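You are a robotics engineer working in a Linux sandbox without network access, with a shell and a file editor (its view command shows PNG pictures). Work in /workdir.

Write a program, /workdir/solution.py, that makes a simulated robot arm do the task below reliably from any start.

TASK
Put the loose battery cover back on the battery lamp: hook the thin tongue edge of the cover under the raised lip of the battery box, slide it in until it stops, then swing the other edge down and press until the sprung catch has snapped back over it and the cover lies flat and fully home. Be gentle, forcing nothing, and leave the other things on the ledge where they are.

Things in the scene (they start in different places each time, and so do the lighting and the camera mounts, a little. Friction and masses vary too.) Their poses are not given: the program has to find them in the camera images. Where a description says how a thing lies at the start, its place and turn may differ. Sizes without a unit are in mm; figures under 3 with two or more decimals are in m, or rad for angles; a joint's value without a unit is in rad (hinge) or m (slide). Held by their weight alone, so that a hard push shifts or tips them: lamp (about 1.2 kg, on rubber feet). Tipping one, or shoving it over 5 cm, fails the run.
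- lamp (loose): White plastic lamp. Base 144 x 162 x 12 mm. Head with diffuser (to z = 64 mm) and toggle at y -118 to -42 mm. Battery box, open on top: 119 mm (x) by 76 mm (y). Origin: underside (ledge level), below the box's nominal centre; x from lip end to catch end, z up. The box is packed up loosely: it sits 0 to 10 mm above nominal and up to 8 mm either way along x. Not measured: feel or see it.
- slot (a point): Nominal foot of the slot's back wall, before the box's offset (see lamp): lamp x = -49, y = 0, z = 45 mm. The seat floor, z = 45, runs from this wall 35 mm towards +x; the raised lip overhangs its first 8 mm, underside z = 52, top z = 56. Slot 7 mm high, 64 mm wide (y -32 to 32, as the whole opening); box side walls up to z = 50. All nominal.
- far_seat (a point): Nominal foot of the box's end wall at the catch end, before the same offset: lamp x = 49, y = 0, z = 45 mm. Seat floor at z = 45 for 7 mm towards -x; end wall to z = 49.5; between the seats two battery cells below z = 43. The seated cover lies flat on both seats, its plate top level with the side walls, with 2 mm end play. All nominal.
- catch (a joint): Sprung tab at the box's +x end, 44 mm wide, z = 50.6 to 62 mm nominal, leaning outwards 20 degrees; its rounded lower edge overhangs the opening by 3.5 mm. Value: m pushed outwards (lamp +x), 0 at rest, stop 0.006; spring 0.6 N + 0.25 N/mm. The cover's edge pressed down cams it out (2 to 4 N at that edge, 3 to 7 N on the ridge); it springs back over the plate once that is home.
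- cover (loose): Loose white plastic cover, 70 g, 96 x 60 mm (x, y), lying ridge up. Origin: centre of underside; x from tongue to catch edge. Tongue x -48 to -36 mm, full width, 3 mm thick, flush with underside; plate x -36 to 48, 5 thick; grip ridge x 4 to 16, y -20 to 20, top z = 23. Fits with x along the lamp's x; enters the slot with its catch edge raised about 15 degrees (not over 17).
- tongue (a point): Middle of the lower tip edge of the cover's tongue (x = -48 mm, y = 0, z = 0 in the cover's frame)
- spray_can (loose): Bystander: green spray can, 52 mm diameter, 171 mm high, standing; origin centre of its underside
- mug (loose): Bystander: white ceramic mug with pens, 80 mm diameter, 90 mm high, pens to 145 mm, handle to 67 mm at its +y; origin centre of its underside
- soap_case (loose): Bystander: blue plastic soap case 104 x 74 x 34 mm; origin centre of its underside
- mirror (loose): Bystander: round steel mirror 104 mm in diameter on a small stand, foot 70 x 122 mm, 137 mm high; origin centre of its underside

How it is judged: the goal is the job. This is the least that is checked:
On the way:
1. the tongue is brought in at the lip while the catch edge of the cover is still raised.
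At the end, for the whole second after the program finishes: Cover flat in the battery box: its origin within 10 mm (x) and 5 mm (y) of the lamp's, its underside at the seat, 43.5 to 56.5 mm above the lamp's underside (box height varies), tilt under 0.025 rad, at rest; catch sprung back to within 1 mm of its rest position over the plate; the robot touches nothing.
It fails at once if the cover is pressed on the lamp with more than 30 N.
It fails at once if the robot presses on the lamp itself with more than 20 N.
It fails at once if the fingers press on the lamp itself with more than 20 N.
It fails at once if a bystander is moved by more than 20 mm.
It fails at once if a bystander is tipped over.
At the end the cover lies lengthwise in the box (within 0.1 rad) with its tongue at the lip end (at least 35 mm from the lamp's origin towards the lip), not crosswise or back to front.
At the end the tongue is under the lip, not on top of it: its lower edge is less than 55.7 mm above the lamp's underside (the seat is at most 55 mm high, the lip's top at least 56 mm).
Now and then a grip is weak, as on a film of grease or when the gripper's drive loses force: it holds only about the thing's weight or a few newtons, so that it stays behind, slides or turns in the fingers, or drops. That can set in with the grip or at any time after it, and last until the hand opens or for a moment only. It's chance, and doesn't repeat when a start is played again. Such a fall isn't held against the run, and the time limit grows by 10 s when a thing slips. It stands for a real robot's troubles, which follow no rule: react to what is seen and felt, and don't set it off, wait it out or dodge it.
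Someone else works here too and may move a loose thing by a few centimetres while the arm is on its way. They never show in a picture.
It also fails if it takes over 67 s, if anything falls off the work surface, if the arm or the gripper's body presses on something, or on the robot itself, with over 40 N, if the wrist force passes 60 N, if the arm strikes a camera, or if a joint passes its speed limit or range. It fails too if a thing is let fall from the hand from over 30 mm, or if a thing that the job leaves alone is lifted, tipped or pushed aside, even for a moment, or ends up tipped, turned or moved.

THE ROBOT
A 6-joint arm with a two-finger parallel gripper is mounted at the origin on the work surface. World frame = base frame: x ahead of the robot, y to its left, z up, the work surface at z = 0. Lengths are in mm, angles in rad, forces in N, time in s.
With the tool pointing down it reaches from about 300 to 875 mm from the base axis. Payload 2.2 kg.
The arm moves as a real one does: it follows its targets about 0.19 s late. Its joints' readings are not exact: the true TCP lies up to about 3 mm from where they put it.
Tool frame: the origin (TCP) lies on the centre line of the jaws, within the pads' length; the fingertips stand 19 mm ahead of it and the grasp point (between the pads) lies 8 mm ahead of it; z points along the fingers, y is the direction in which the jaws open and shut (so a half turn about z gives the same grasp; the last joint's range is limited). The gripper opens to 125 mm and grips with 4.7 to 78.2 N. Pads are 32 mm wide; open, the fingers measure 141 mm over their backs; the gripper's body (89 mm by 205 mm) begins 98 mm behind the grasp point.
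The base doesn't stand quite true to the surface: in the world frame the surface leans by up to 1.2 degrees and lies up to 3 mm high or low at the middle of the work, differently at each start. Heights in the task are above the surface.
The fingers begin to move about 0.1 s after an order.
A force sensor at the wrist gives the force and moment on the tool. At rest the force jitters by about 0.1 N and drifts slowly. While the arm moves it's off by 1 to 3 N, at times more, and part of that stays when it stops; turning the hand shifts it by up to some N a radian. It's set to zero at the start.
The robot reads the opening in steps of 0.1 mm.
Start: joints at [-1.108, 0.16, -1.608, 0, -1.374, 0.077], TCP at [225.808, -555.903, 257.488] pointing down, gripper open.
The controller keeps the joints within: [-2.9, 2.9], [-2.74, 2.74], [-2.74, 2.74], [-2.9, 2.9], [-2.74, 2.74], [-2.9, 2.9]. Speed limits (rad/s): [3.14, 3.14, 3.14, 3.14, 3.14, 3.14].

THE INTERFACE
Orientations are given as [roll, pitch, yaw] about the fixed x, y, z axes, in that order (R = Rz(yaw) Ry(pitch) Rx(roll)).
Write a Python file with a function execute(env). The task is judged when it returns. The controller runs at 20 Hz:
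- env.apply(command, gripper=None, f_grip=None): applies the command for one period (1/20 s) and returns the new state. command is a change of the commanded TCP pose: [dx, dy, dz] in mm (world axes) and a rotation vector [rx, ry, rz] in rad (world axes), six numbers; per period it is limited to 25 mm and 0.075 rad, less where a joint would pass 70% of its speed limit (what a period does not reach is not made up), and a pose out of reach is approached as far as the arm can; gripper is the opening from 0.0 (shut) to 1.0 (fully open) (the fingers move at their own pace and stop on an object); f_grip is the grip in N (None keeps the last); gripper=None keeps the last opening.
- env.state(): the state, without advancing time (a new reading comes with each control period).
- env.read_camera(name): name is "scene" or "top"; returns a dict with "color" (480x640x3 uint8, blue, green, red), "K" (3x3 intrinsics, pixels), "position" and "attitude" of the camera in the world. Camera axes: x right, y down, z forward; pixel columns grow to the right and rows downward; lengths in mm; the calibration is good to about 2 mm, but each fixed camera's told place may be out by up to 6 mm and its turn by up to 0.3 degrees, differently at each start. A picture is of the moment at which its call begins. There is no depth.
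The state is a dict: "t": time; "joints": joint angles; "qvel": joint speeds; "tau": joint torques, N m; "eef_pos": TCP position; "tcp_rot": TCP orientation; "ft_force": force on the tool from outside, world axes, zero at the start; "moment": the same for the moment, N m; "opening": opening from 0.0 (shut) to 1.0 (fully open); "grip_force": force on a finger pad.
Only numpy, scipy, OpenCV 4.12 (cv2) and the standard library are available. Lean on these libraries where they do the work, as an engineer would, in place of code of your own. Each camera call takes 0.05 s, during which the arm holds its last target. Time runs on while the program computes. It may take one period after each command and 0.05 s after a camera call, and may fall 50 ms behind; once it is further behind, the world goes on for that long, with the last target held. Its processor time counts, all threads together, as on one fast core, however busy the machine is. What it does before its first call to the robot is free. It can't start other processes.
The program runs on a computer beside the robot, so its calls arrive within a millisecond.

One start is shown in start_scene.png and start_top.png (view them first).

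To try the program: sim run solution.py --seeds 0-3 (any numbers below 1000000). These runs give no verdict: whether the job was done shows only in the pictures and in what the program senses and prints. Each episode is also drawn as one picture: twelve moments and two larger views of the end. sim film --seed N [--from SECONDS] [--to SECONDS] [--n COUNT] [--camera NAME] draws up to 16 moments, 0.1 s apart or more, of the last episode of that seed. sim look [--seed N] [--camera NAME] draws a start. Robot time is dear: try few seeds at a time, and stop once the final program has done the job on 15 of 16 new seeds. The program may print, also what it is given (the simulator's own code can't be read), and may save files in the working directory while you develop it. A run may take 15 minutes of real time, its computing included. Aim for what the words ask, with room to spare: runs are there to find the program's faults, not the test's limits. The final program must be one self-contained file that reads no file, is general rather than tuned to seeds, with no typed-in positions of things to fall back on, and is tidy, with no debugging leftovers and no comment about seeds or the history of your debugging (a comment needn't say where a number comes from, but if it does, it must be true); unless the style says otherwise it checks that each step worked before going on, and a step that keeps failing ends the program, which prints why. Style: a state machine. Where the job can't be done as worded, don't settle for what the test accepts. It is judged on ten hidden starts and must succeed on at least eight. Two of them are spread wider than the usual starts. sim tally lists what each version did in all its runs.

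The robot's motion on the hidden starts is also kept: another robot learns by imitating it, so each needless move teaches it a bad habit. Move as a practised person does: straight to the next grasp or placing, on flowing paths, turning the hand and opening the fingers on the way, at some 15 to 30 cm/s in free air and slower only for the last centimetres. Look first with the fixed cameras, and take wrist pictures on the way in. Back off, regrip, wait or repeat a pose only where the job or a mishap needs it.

View /workdir/start_scene.png

View /workdir/start_top.png

```bash
cd /workdir; ls -la; sim --help; sim run --help; sim look --help; sim film --help; nproc; python3 -V; python3 -c "import matplotlib"
```

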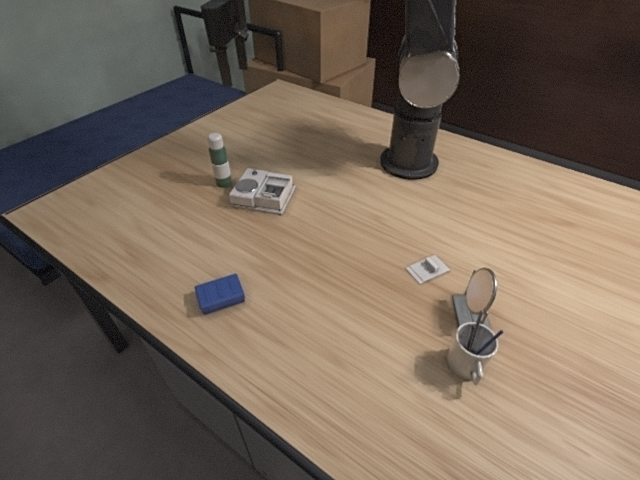

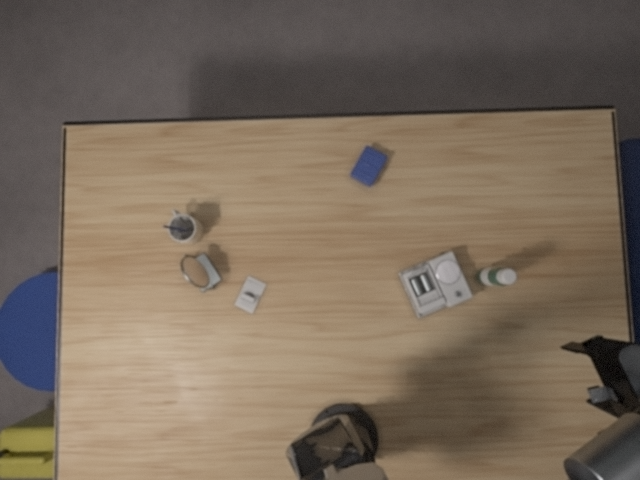

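```text
total 760
drwxr-xr-x  3 agent agent   4096 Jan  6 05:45 .
drwxr-xr-x 23 root  root    4096 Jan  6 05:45 ..
drwxr-xr-x  2 agent agent   4096 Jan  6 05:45 pics
-rw-r--r--  1 agent agent 409429 Jan  1  1970 start_scene.png
-rw-r--r--  1 agent agent 355247 Jan  1  1970 start_top.png
usage: sim [-h] {run,look,film,tally} ...

positional arguments:
  {run,look,film,tally}

options:
  -h, --help            show this help message and exit
usage: sim run [-h] [--seeds SEEDS] [--film] program

positional arguments:
  program

options:
  -h, --help     show this help message and exit
  --seeds SEEDS
  --film
usage: sim look [-h] [--seed SEED] [--camera CAMERA]

options:
  -h, --help       show this help message and exit
  --seed SEED
  --camera CAMERA
usage: sim film [-h] [--seed SEED] [--from START] [--to STOP] [--n N]
                [--camera CAMERA]

options:
  -h, --help       show this help message and exit
  --seed SEED
  --from START
  --to STOP
  --n N
  --camera CAMERA
4
Python 3.13.15
Traceback (most recent call last):
  File "<string>", line 1, in <module>
    import matplotlib
ModuleNotFoundError: No module named 'matplotlib'
```

```bash
cd /workdir; mkdir -p data; cat > dump.py <<'E'
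import numpy as np, pickle, time, os
def execute(env):
    s=env.state(); print(s)
    out={'s':s}
    for n in ('scene','top'):
        out[n]=[env.read_camera(n) for i in range(4)]
        c=out[n][0]; print(n,{k:v for k,v in c.items() if k!='color'})
    k=len(os.listdir('/workdir/data'))
    pickle.dump(out,open('/workdir/data/d_%d_%d.pkl'%(time.time()*1000,os.getpid()),'wb'))
E
sim run dump.py --seeds 0-1; ls data pics; sim tally
```

```text
seed 0: ran (1.7 s)
  peaks (forces smoothed over 0.04 s; joint_speed as a share of its limit): {'wrist_N': 0.16, 'joint_speed': 0.0}
  printed:
    {'t': 0.0, 'joints': array([-1.10818161,  0.16642923, -1.60787022,  0.002528  , -1.37374514,
            0.07668157]), 'qvel': array([ 0.00150641, -0.00049796, -0.00024214, -0.00016216, -0.00176371,
           -0.00016088]), 'tau': array([-2.68591944e-01, -3.95174283e+01,  3.40315621e+01, -1.88465432e+00,
            2.12985970e-02,  2.51178259e-03]), 'eef_pos': array([ 226.43053727, -554.91260785,  253.51394217]), 'tcp_rot': array([-3.13961836,  0.00662326, -1.18535957]), 'ft_force': array([0., 0., 0.]), 'moment': array([-6.94845687e-05, -9.77670080e-04,  5.91402799e-04]), 'grip_force': 0.0, 'opening': 0.9999840051183622}
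    scene {'K': array([[394.49012329,   0.        , 323.75355315],
           [  0.        , 394.49012329, 244.85112956],
           [  0.        ,   0.        ,   1.        ]]), 'position': array([1128.64849586,  441.05057903,  771.04163488]), 'attitude': array([-2.38414359, -0.01733276,  2.18943139])}
    top {'K': array([[426.68373967,   0.        , 316.00378401],
           [  0.        , 426.68373967, 240.93312084],
           [  0.        ,   0.        ,   1.        ]]), 'position': array([ 479.69086383,   31.65870052, 1272.95973797]), 'attitude': array([-3.05648627,  0.00923546, -1.57814865])}
seed 1: ran (1.7 s)
  peaks (forces smoothed over 0.04 s; joint_speed as a share of its limit): {'wrist_N': 0.13, 'joint_speed': 0.0}
  printed:
    {'t': 0.0, 'joints': array([-1.10840262,  0.1664603 , -1.60788122,  0.00229406, -1.37407456,
            0.0767009 ]), 'qvel': array([ 3.60274082e-04,  5.73417614e-05, -3.61718519e-04,  9.32002114e-04,
            8.30274545e-04,  3.40585772e-04]), 'tau': array([ 5.64450214e-01, -3.96835216e+01,  3.39925838e+01, -1.74098826e+00,
            3.31276264e-02,  8.40351045e-03]), 'eef_pos': array([ 226.17371917, -554.88597265,  253.50431611]), 'tcp_rot': array([-3.1398754 ,  0.00697603, -1.1855536 ]), 'ft_force': array([0., 0., 0.]), 'moment': array([0.01133175, 0.00755407, 0.00426993]), 'grip_force': 0.0, 'opening': 0.9999840051183622}
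    scene {'K': array([[394.49012329,   0.        , 323.75355315],
           [  0.        , 394.49012329, 244.85112956],
           [  0.        ,   0.        ,   1.        ]]), 'position': array([1143.09731874,  428.9853588 ,  715.97963973]), 'attitude': array([-2.35289232, -0.01473187,  2.14940173])}
    top {'K': array([[426.68373967,   0.        , 316.00378401],
           [  0.        , 426.68373967, 240.93312084],
           [  0.        ,   0.        ,   1.        ]]), 'position': array([ 483.15489161,   57.81958031, 1293.05586567]), 'attitude': array([-3.06361044e+00,  1.42244060e-03, -1.59094831e+00])}
2 run
data:
d_1799214337781_867.pkl
d_1799214337852_868.pkl

pics:
version 1, dump.py: 2 runs, on seeds 0-1; peak wrist force 0 N, highest fall 0 mm, largest shift of a thing to be left alone 0 mm
The program as it stands hasn't run.
```

```bash
cd /workdir; rm data/*; cat > dump.py <<'E'
import numpy as np, pickle, time, os
def execute(env):
    out={'s':env.state()}
    for n in ('scene','top'):
        out[n]=[env.read_camera(n) for i in range(4)]
    name='d_%.3f'%out['top'][0]['position'][0]
    print(name)
    pickle.dump(out,open('/workdir/data/%s.pkl'%name,'wb'))
E
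sim run dump.py --seeds 0-11 > dump.log; python3 - <<'E'
import re,os
t=open('/workdir/dump.log').read()
for s,n in re.findall(r'seed (\d+):.*?(d_[\d.]+)',t,re.S): os.rename(f'/workdir/data/{n}.pkl',f'/workdir/data/s{s}.pkl')
import pickle,cv2,numpy as np
for cam in ('top','scene'):
    ims=[pickle.load(open(f'/workdir/data/s{i}.pkl','rb'))[cam][0]['color'] for i in range(12)]
    cv2.imwrite(f'/workdir/pics/all_{cam}.png',np.vstack([np.hstack(ims[i*3:i*3+3]) for i in range(4)]))
E
ls data
```

View /workdir/pics/all_top.png

View /workdir/pics/all_scene.png

```text
s0.pkl
s1.pkl
s10.pkl
s11.pkl
s2.pkl
s3.pkl
s4.pkl
s5.pkl
s6.pkl
s7.pkl
s8.pkl
s9.pkl
```

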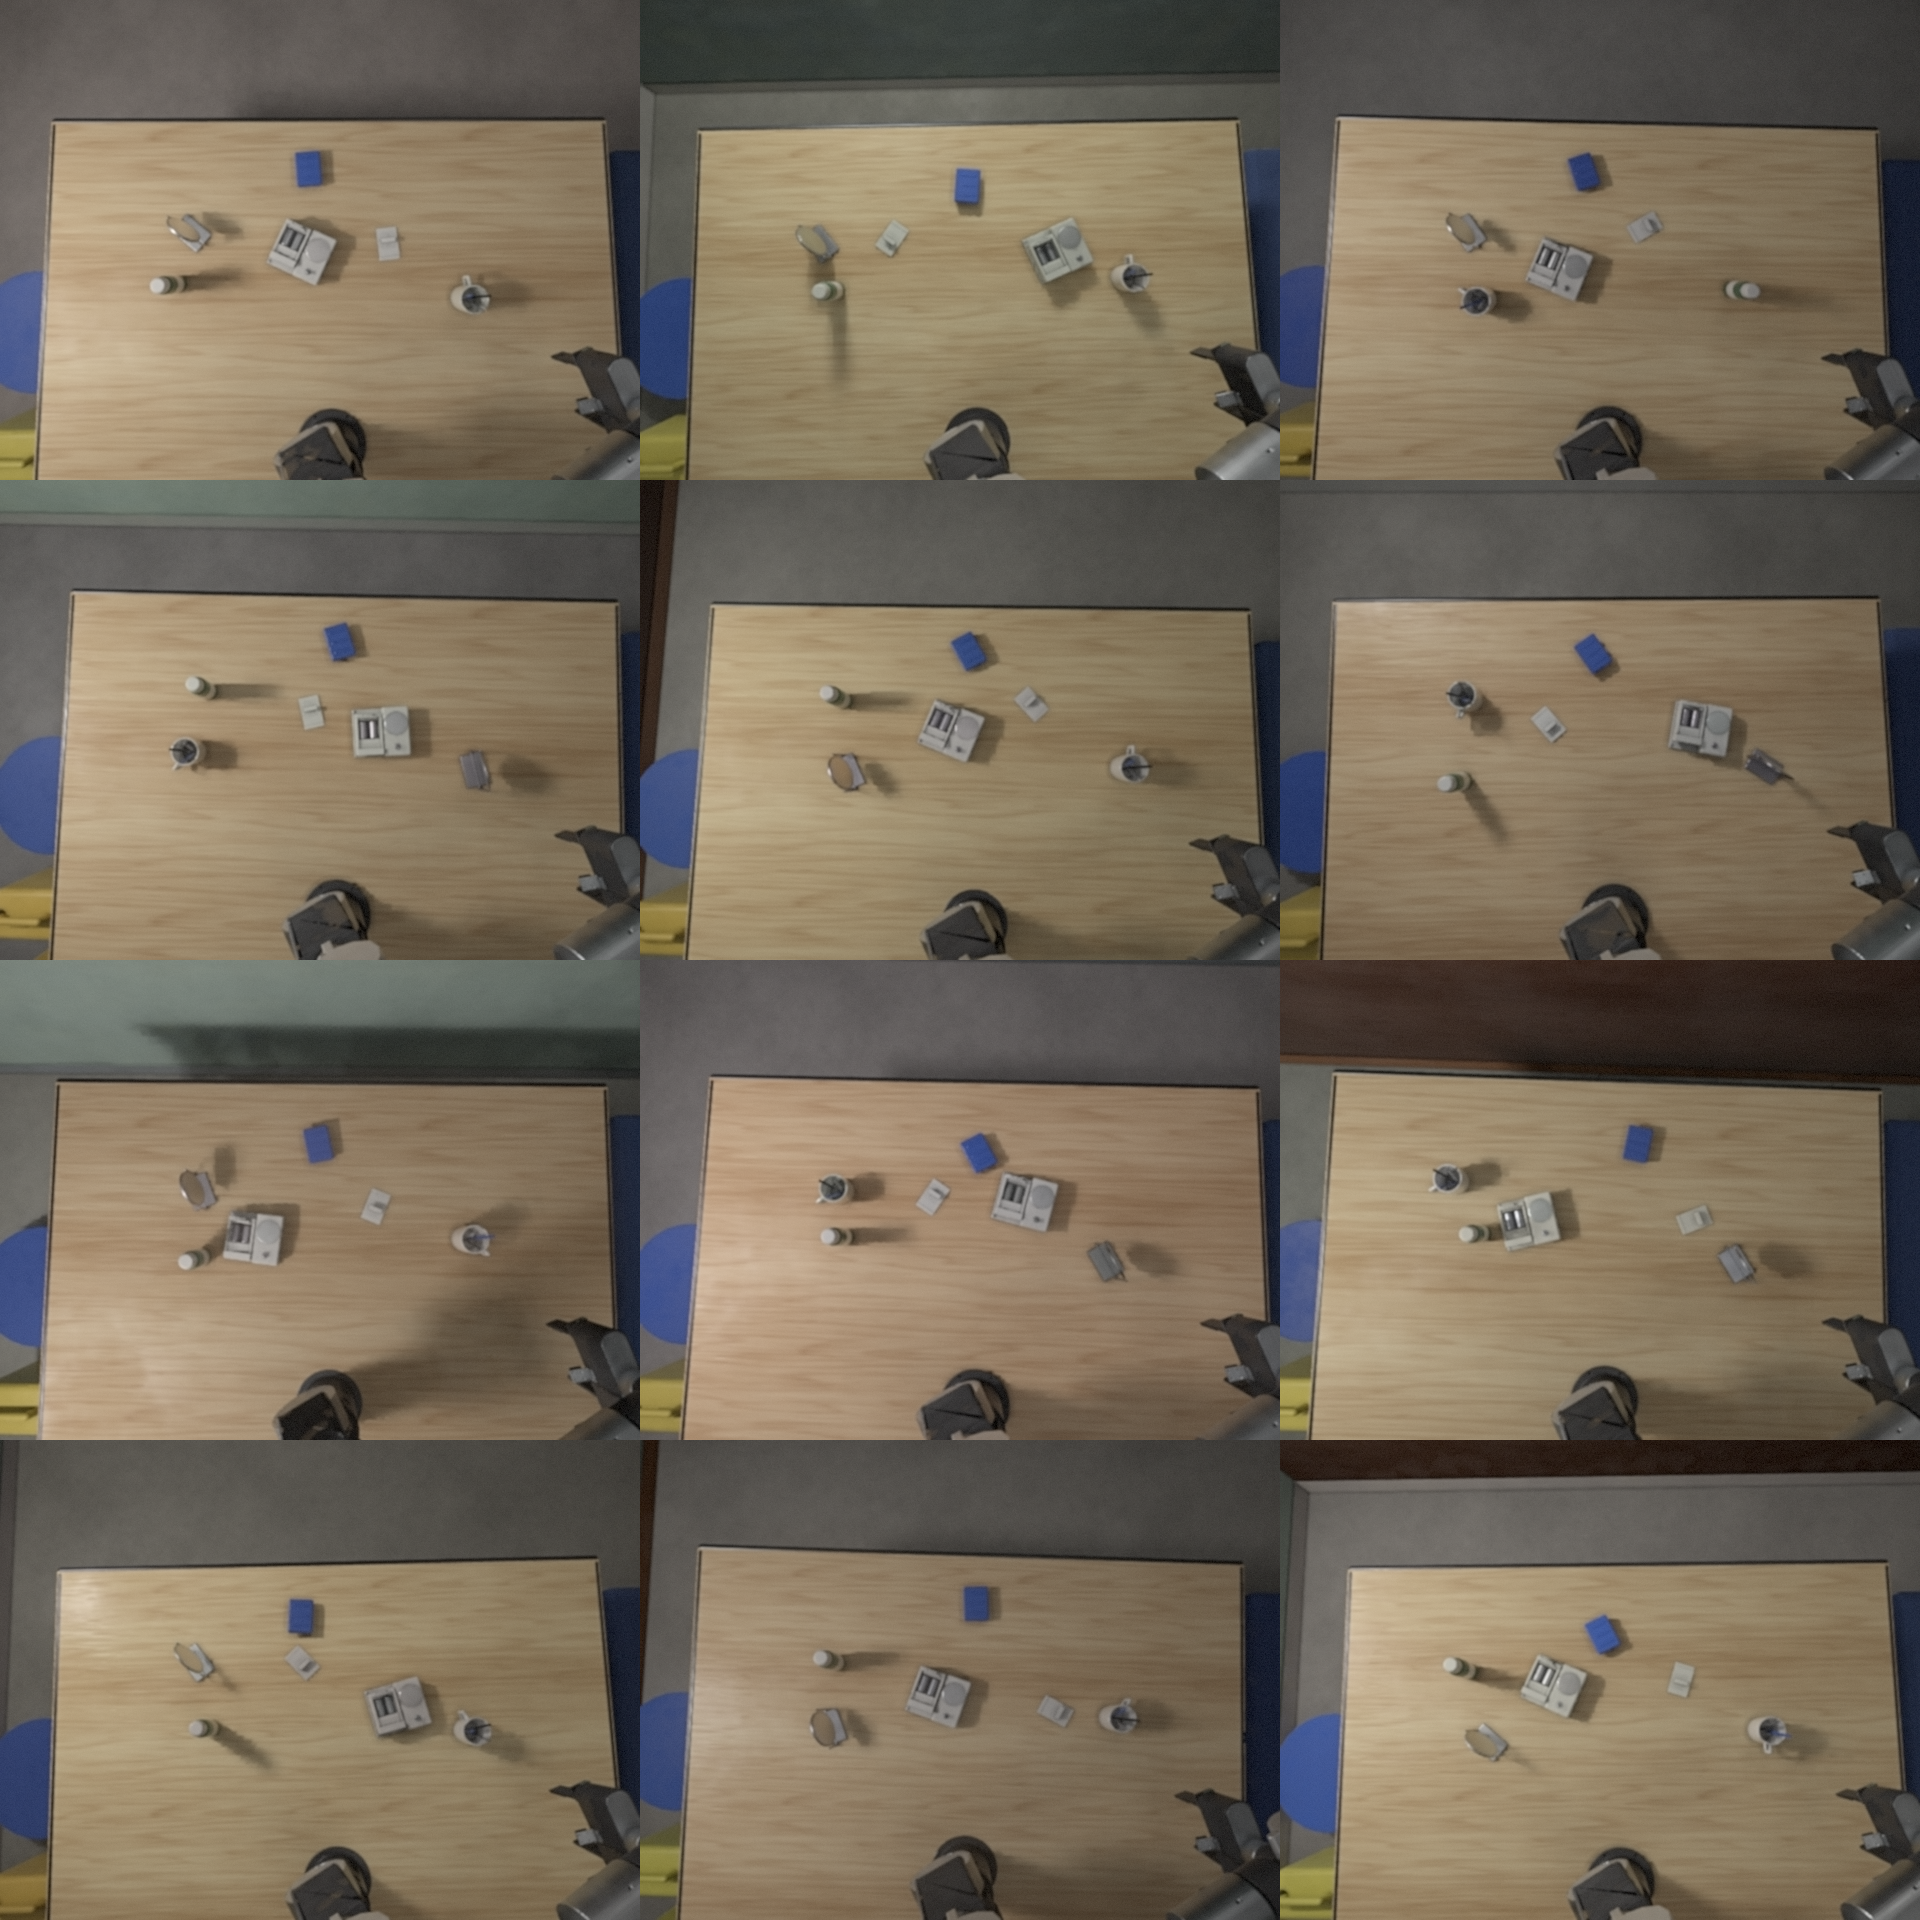

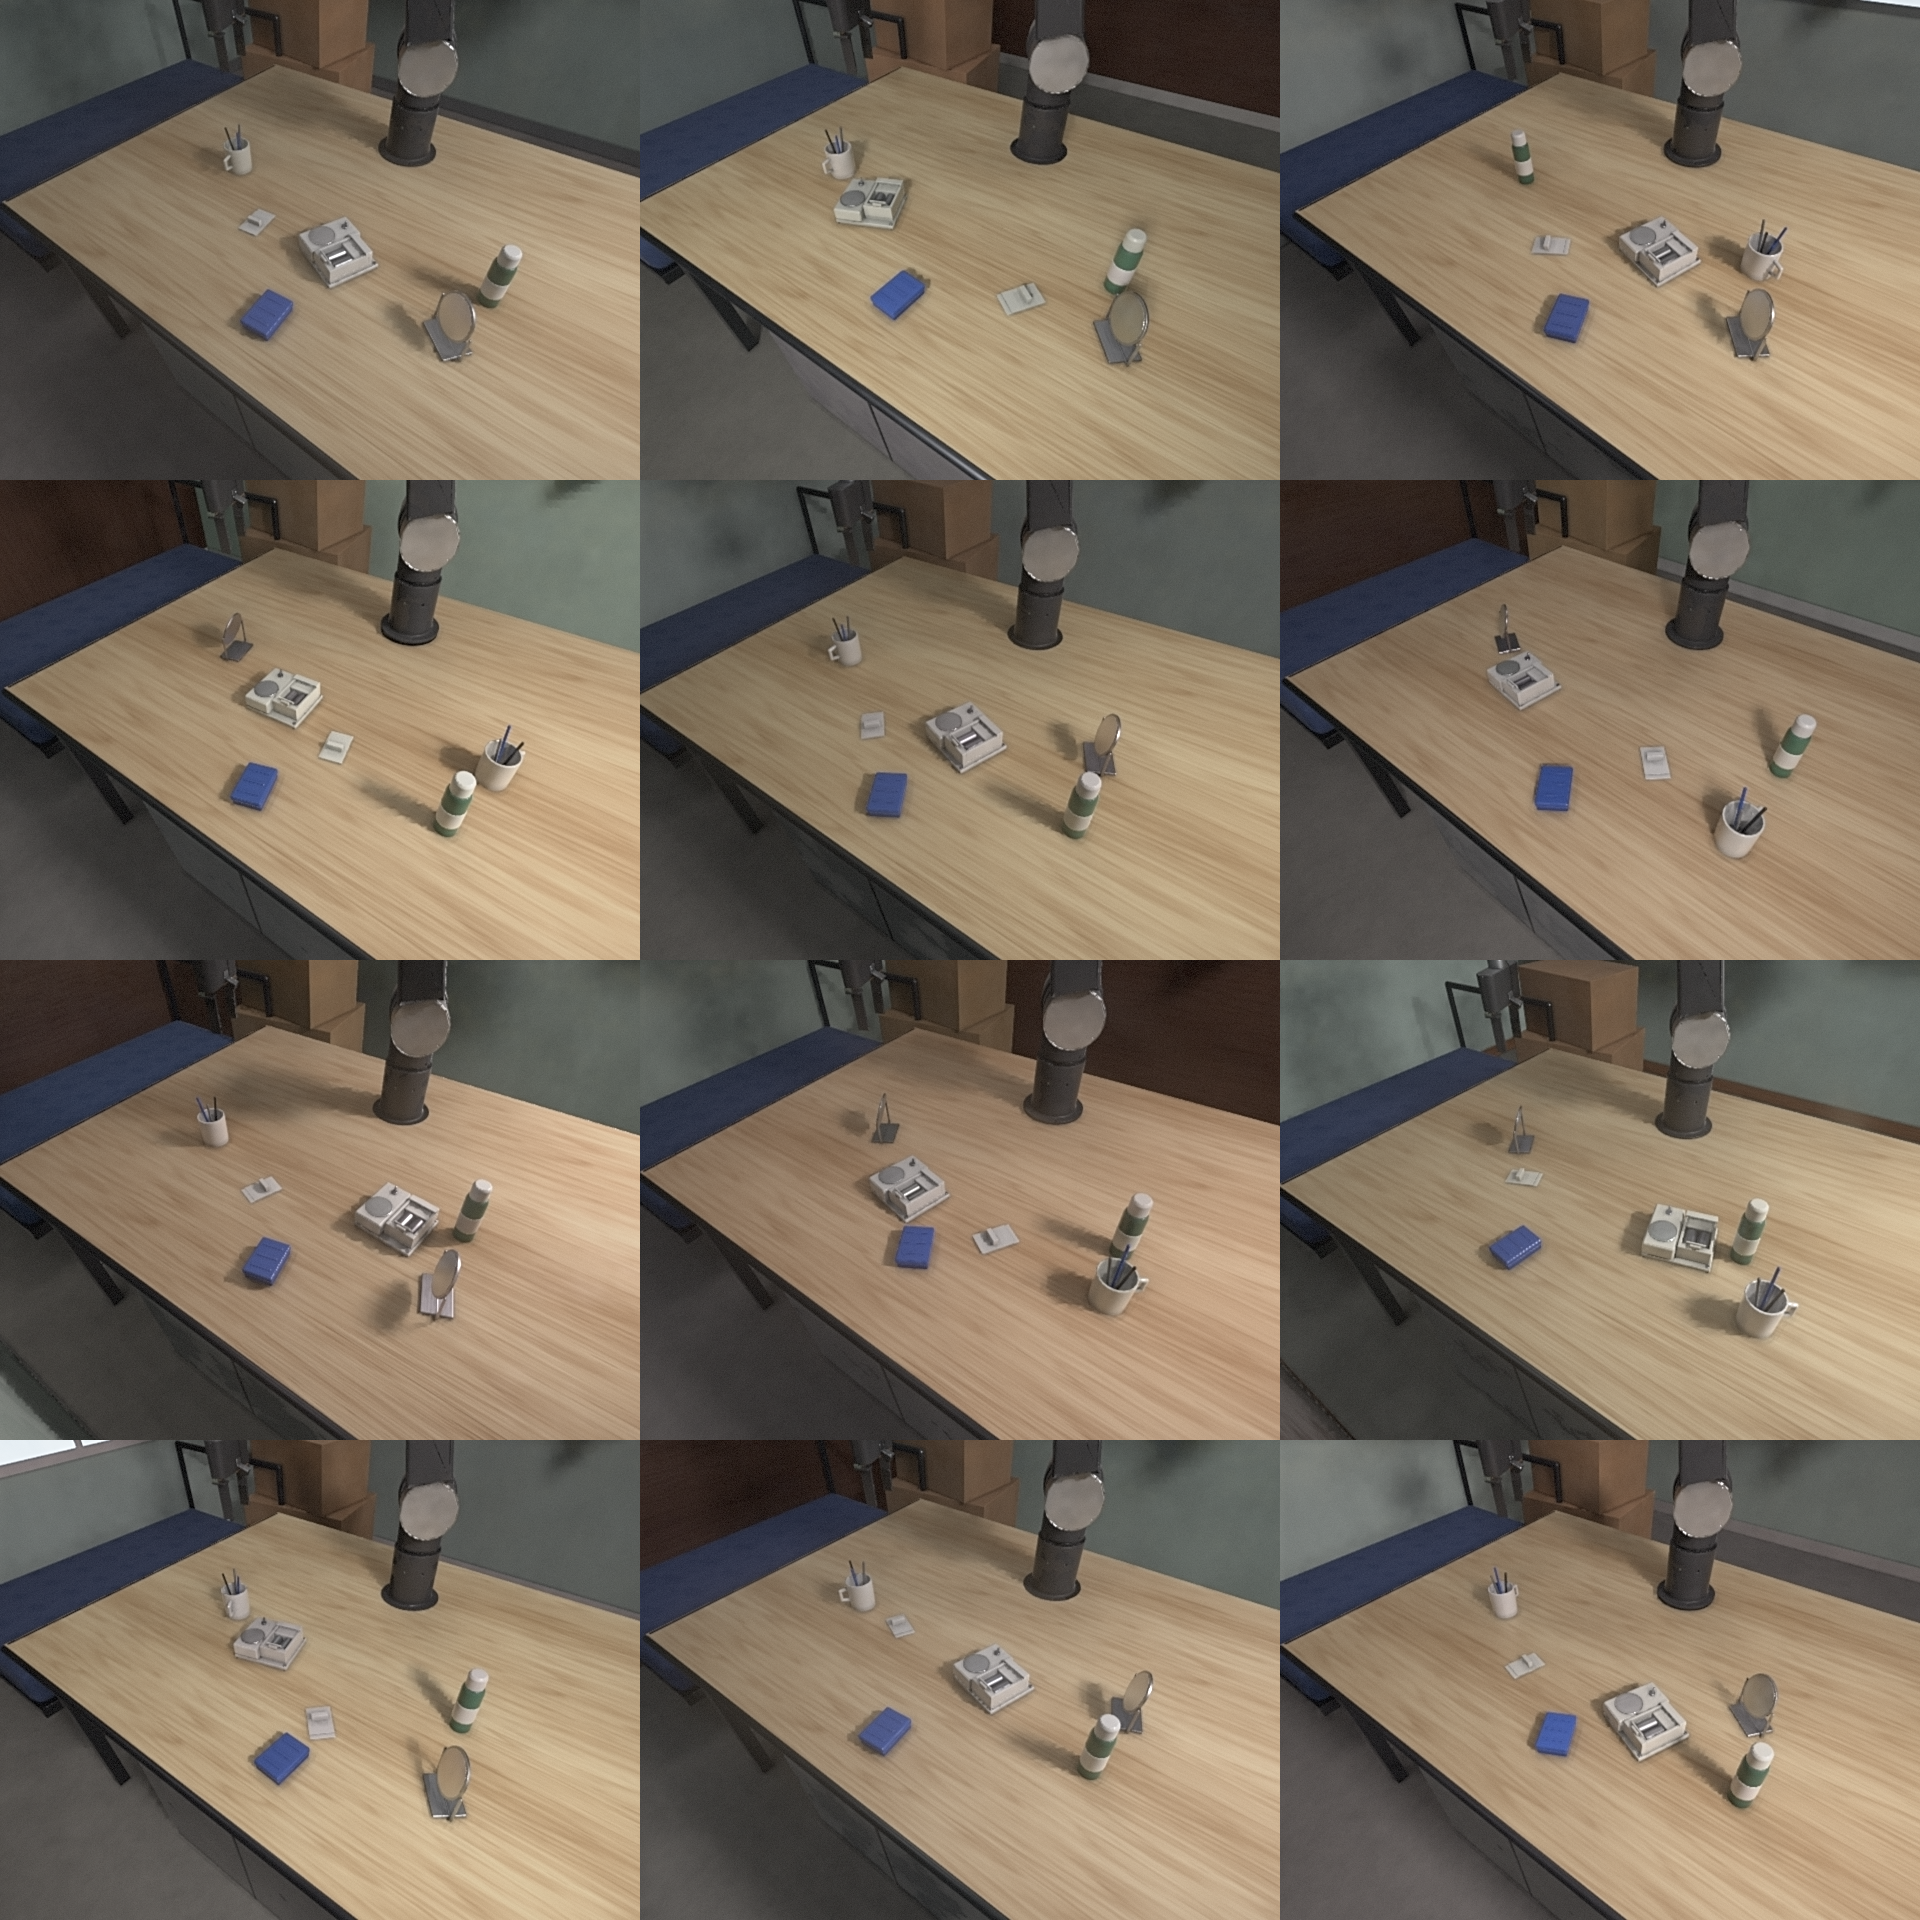

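```bash
cd /workdir; cat > zoom.py <<'E'
import pickle,cv2,numpy as np
def crop(im,c,r,k): 
    return cv2.resize(np.clip(im[c[1]-r:c[1]+r,c[0]-r:c[0]+r]*1.25,0,255).astype('uint8'),None,fx=k,fy=k,interpolation=cv2.INTER_CUBIC)
P={0:((302,251),(337,252),(388,244),(257,222)),3:((381,252),(284,217),(312,232),(336,267)),8:((248,260),(400,277),(414,260),(244,218))}
rows=[]
for s,p in P.items():
    d=pickle.load(open(f'data/s{s}.pkl','rb'))
    t,sc=[np.mean([c['color'] for c in d[n]],0) for n in('top','scene')]
    print(np.std([c['color'].astype(float) for c in d['top']],0).mean(),np.std([c['color'].astype(float) for c in d['scene']],0).mean())
    rows.append(np.hstack([crop(t,p[0],48,5),crop(sc,p[1],48,5),crop(t,p[2],30,8),crop(sc,p[3],30,8)]))
cv2.imwrite('pics/z.png',np.vstack(rows))
E
python3 zoom.py; sim look --seed 0 --camera wrist; sim look --seed 0; ls pics
```

View /workdir/pics/z.png

```text
1.1798283214320848 1.648310415625659
1.197625891913988 1.668550601898631
1.4685365701413284 1.580186874453093
picture: /workdir/pics/look_2.png
all_scene.png
all_top.png
look_2.png
z.png
refused: cameras: scene, top
```

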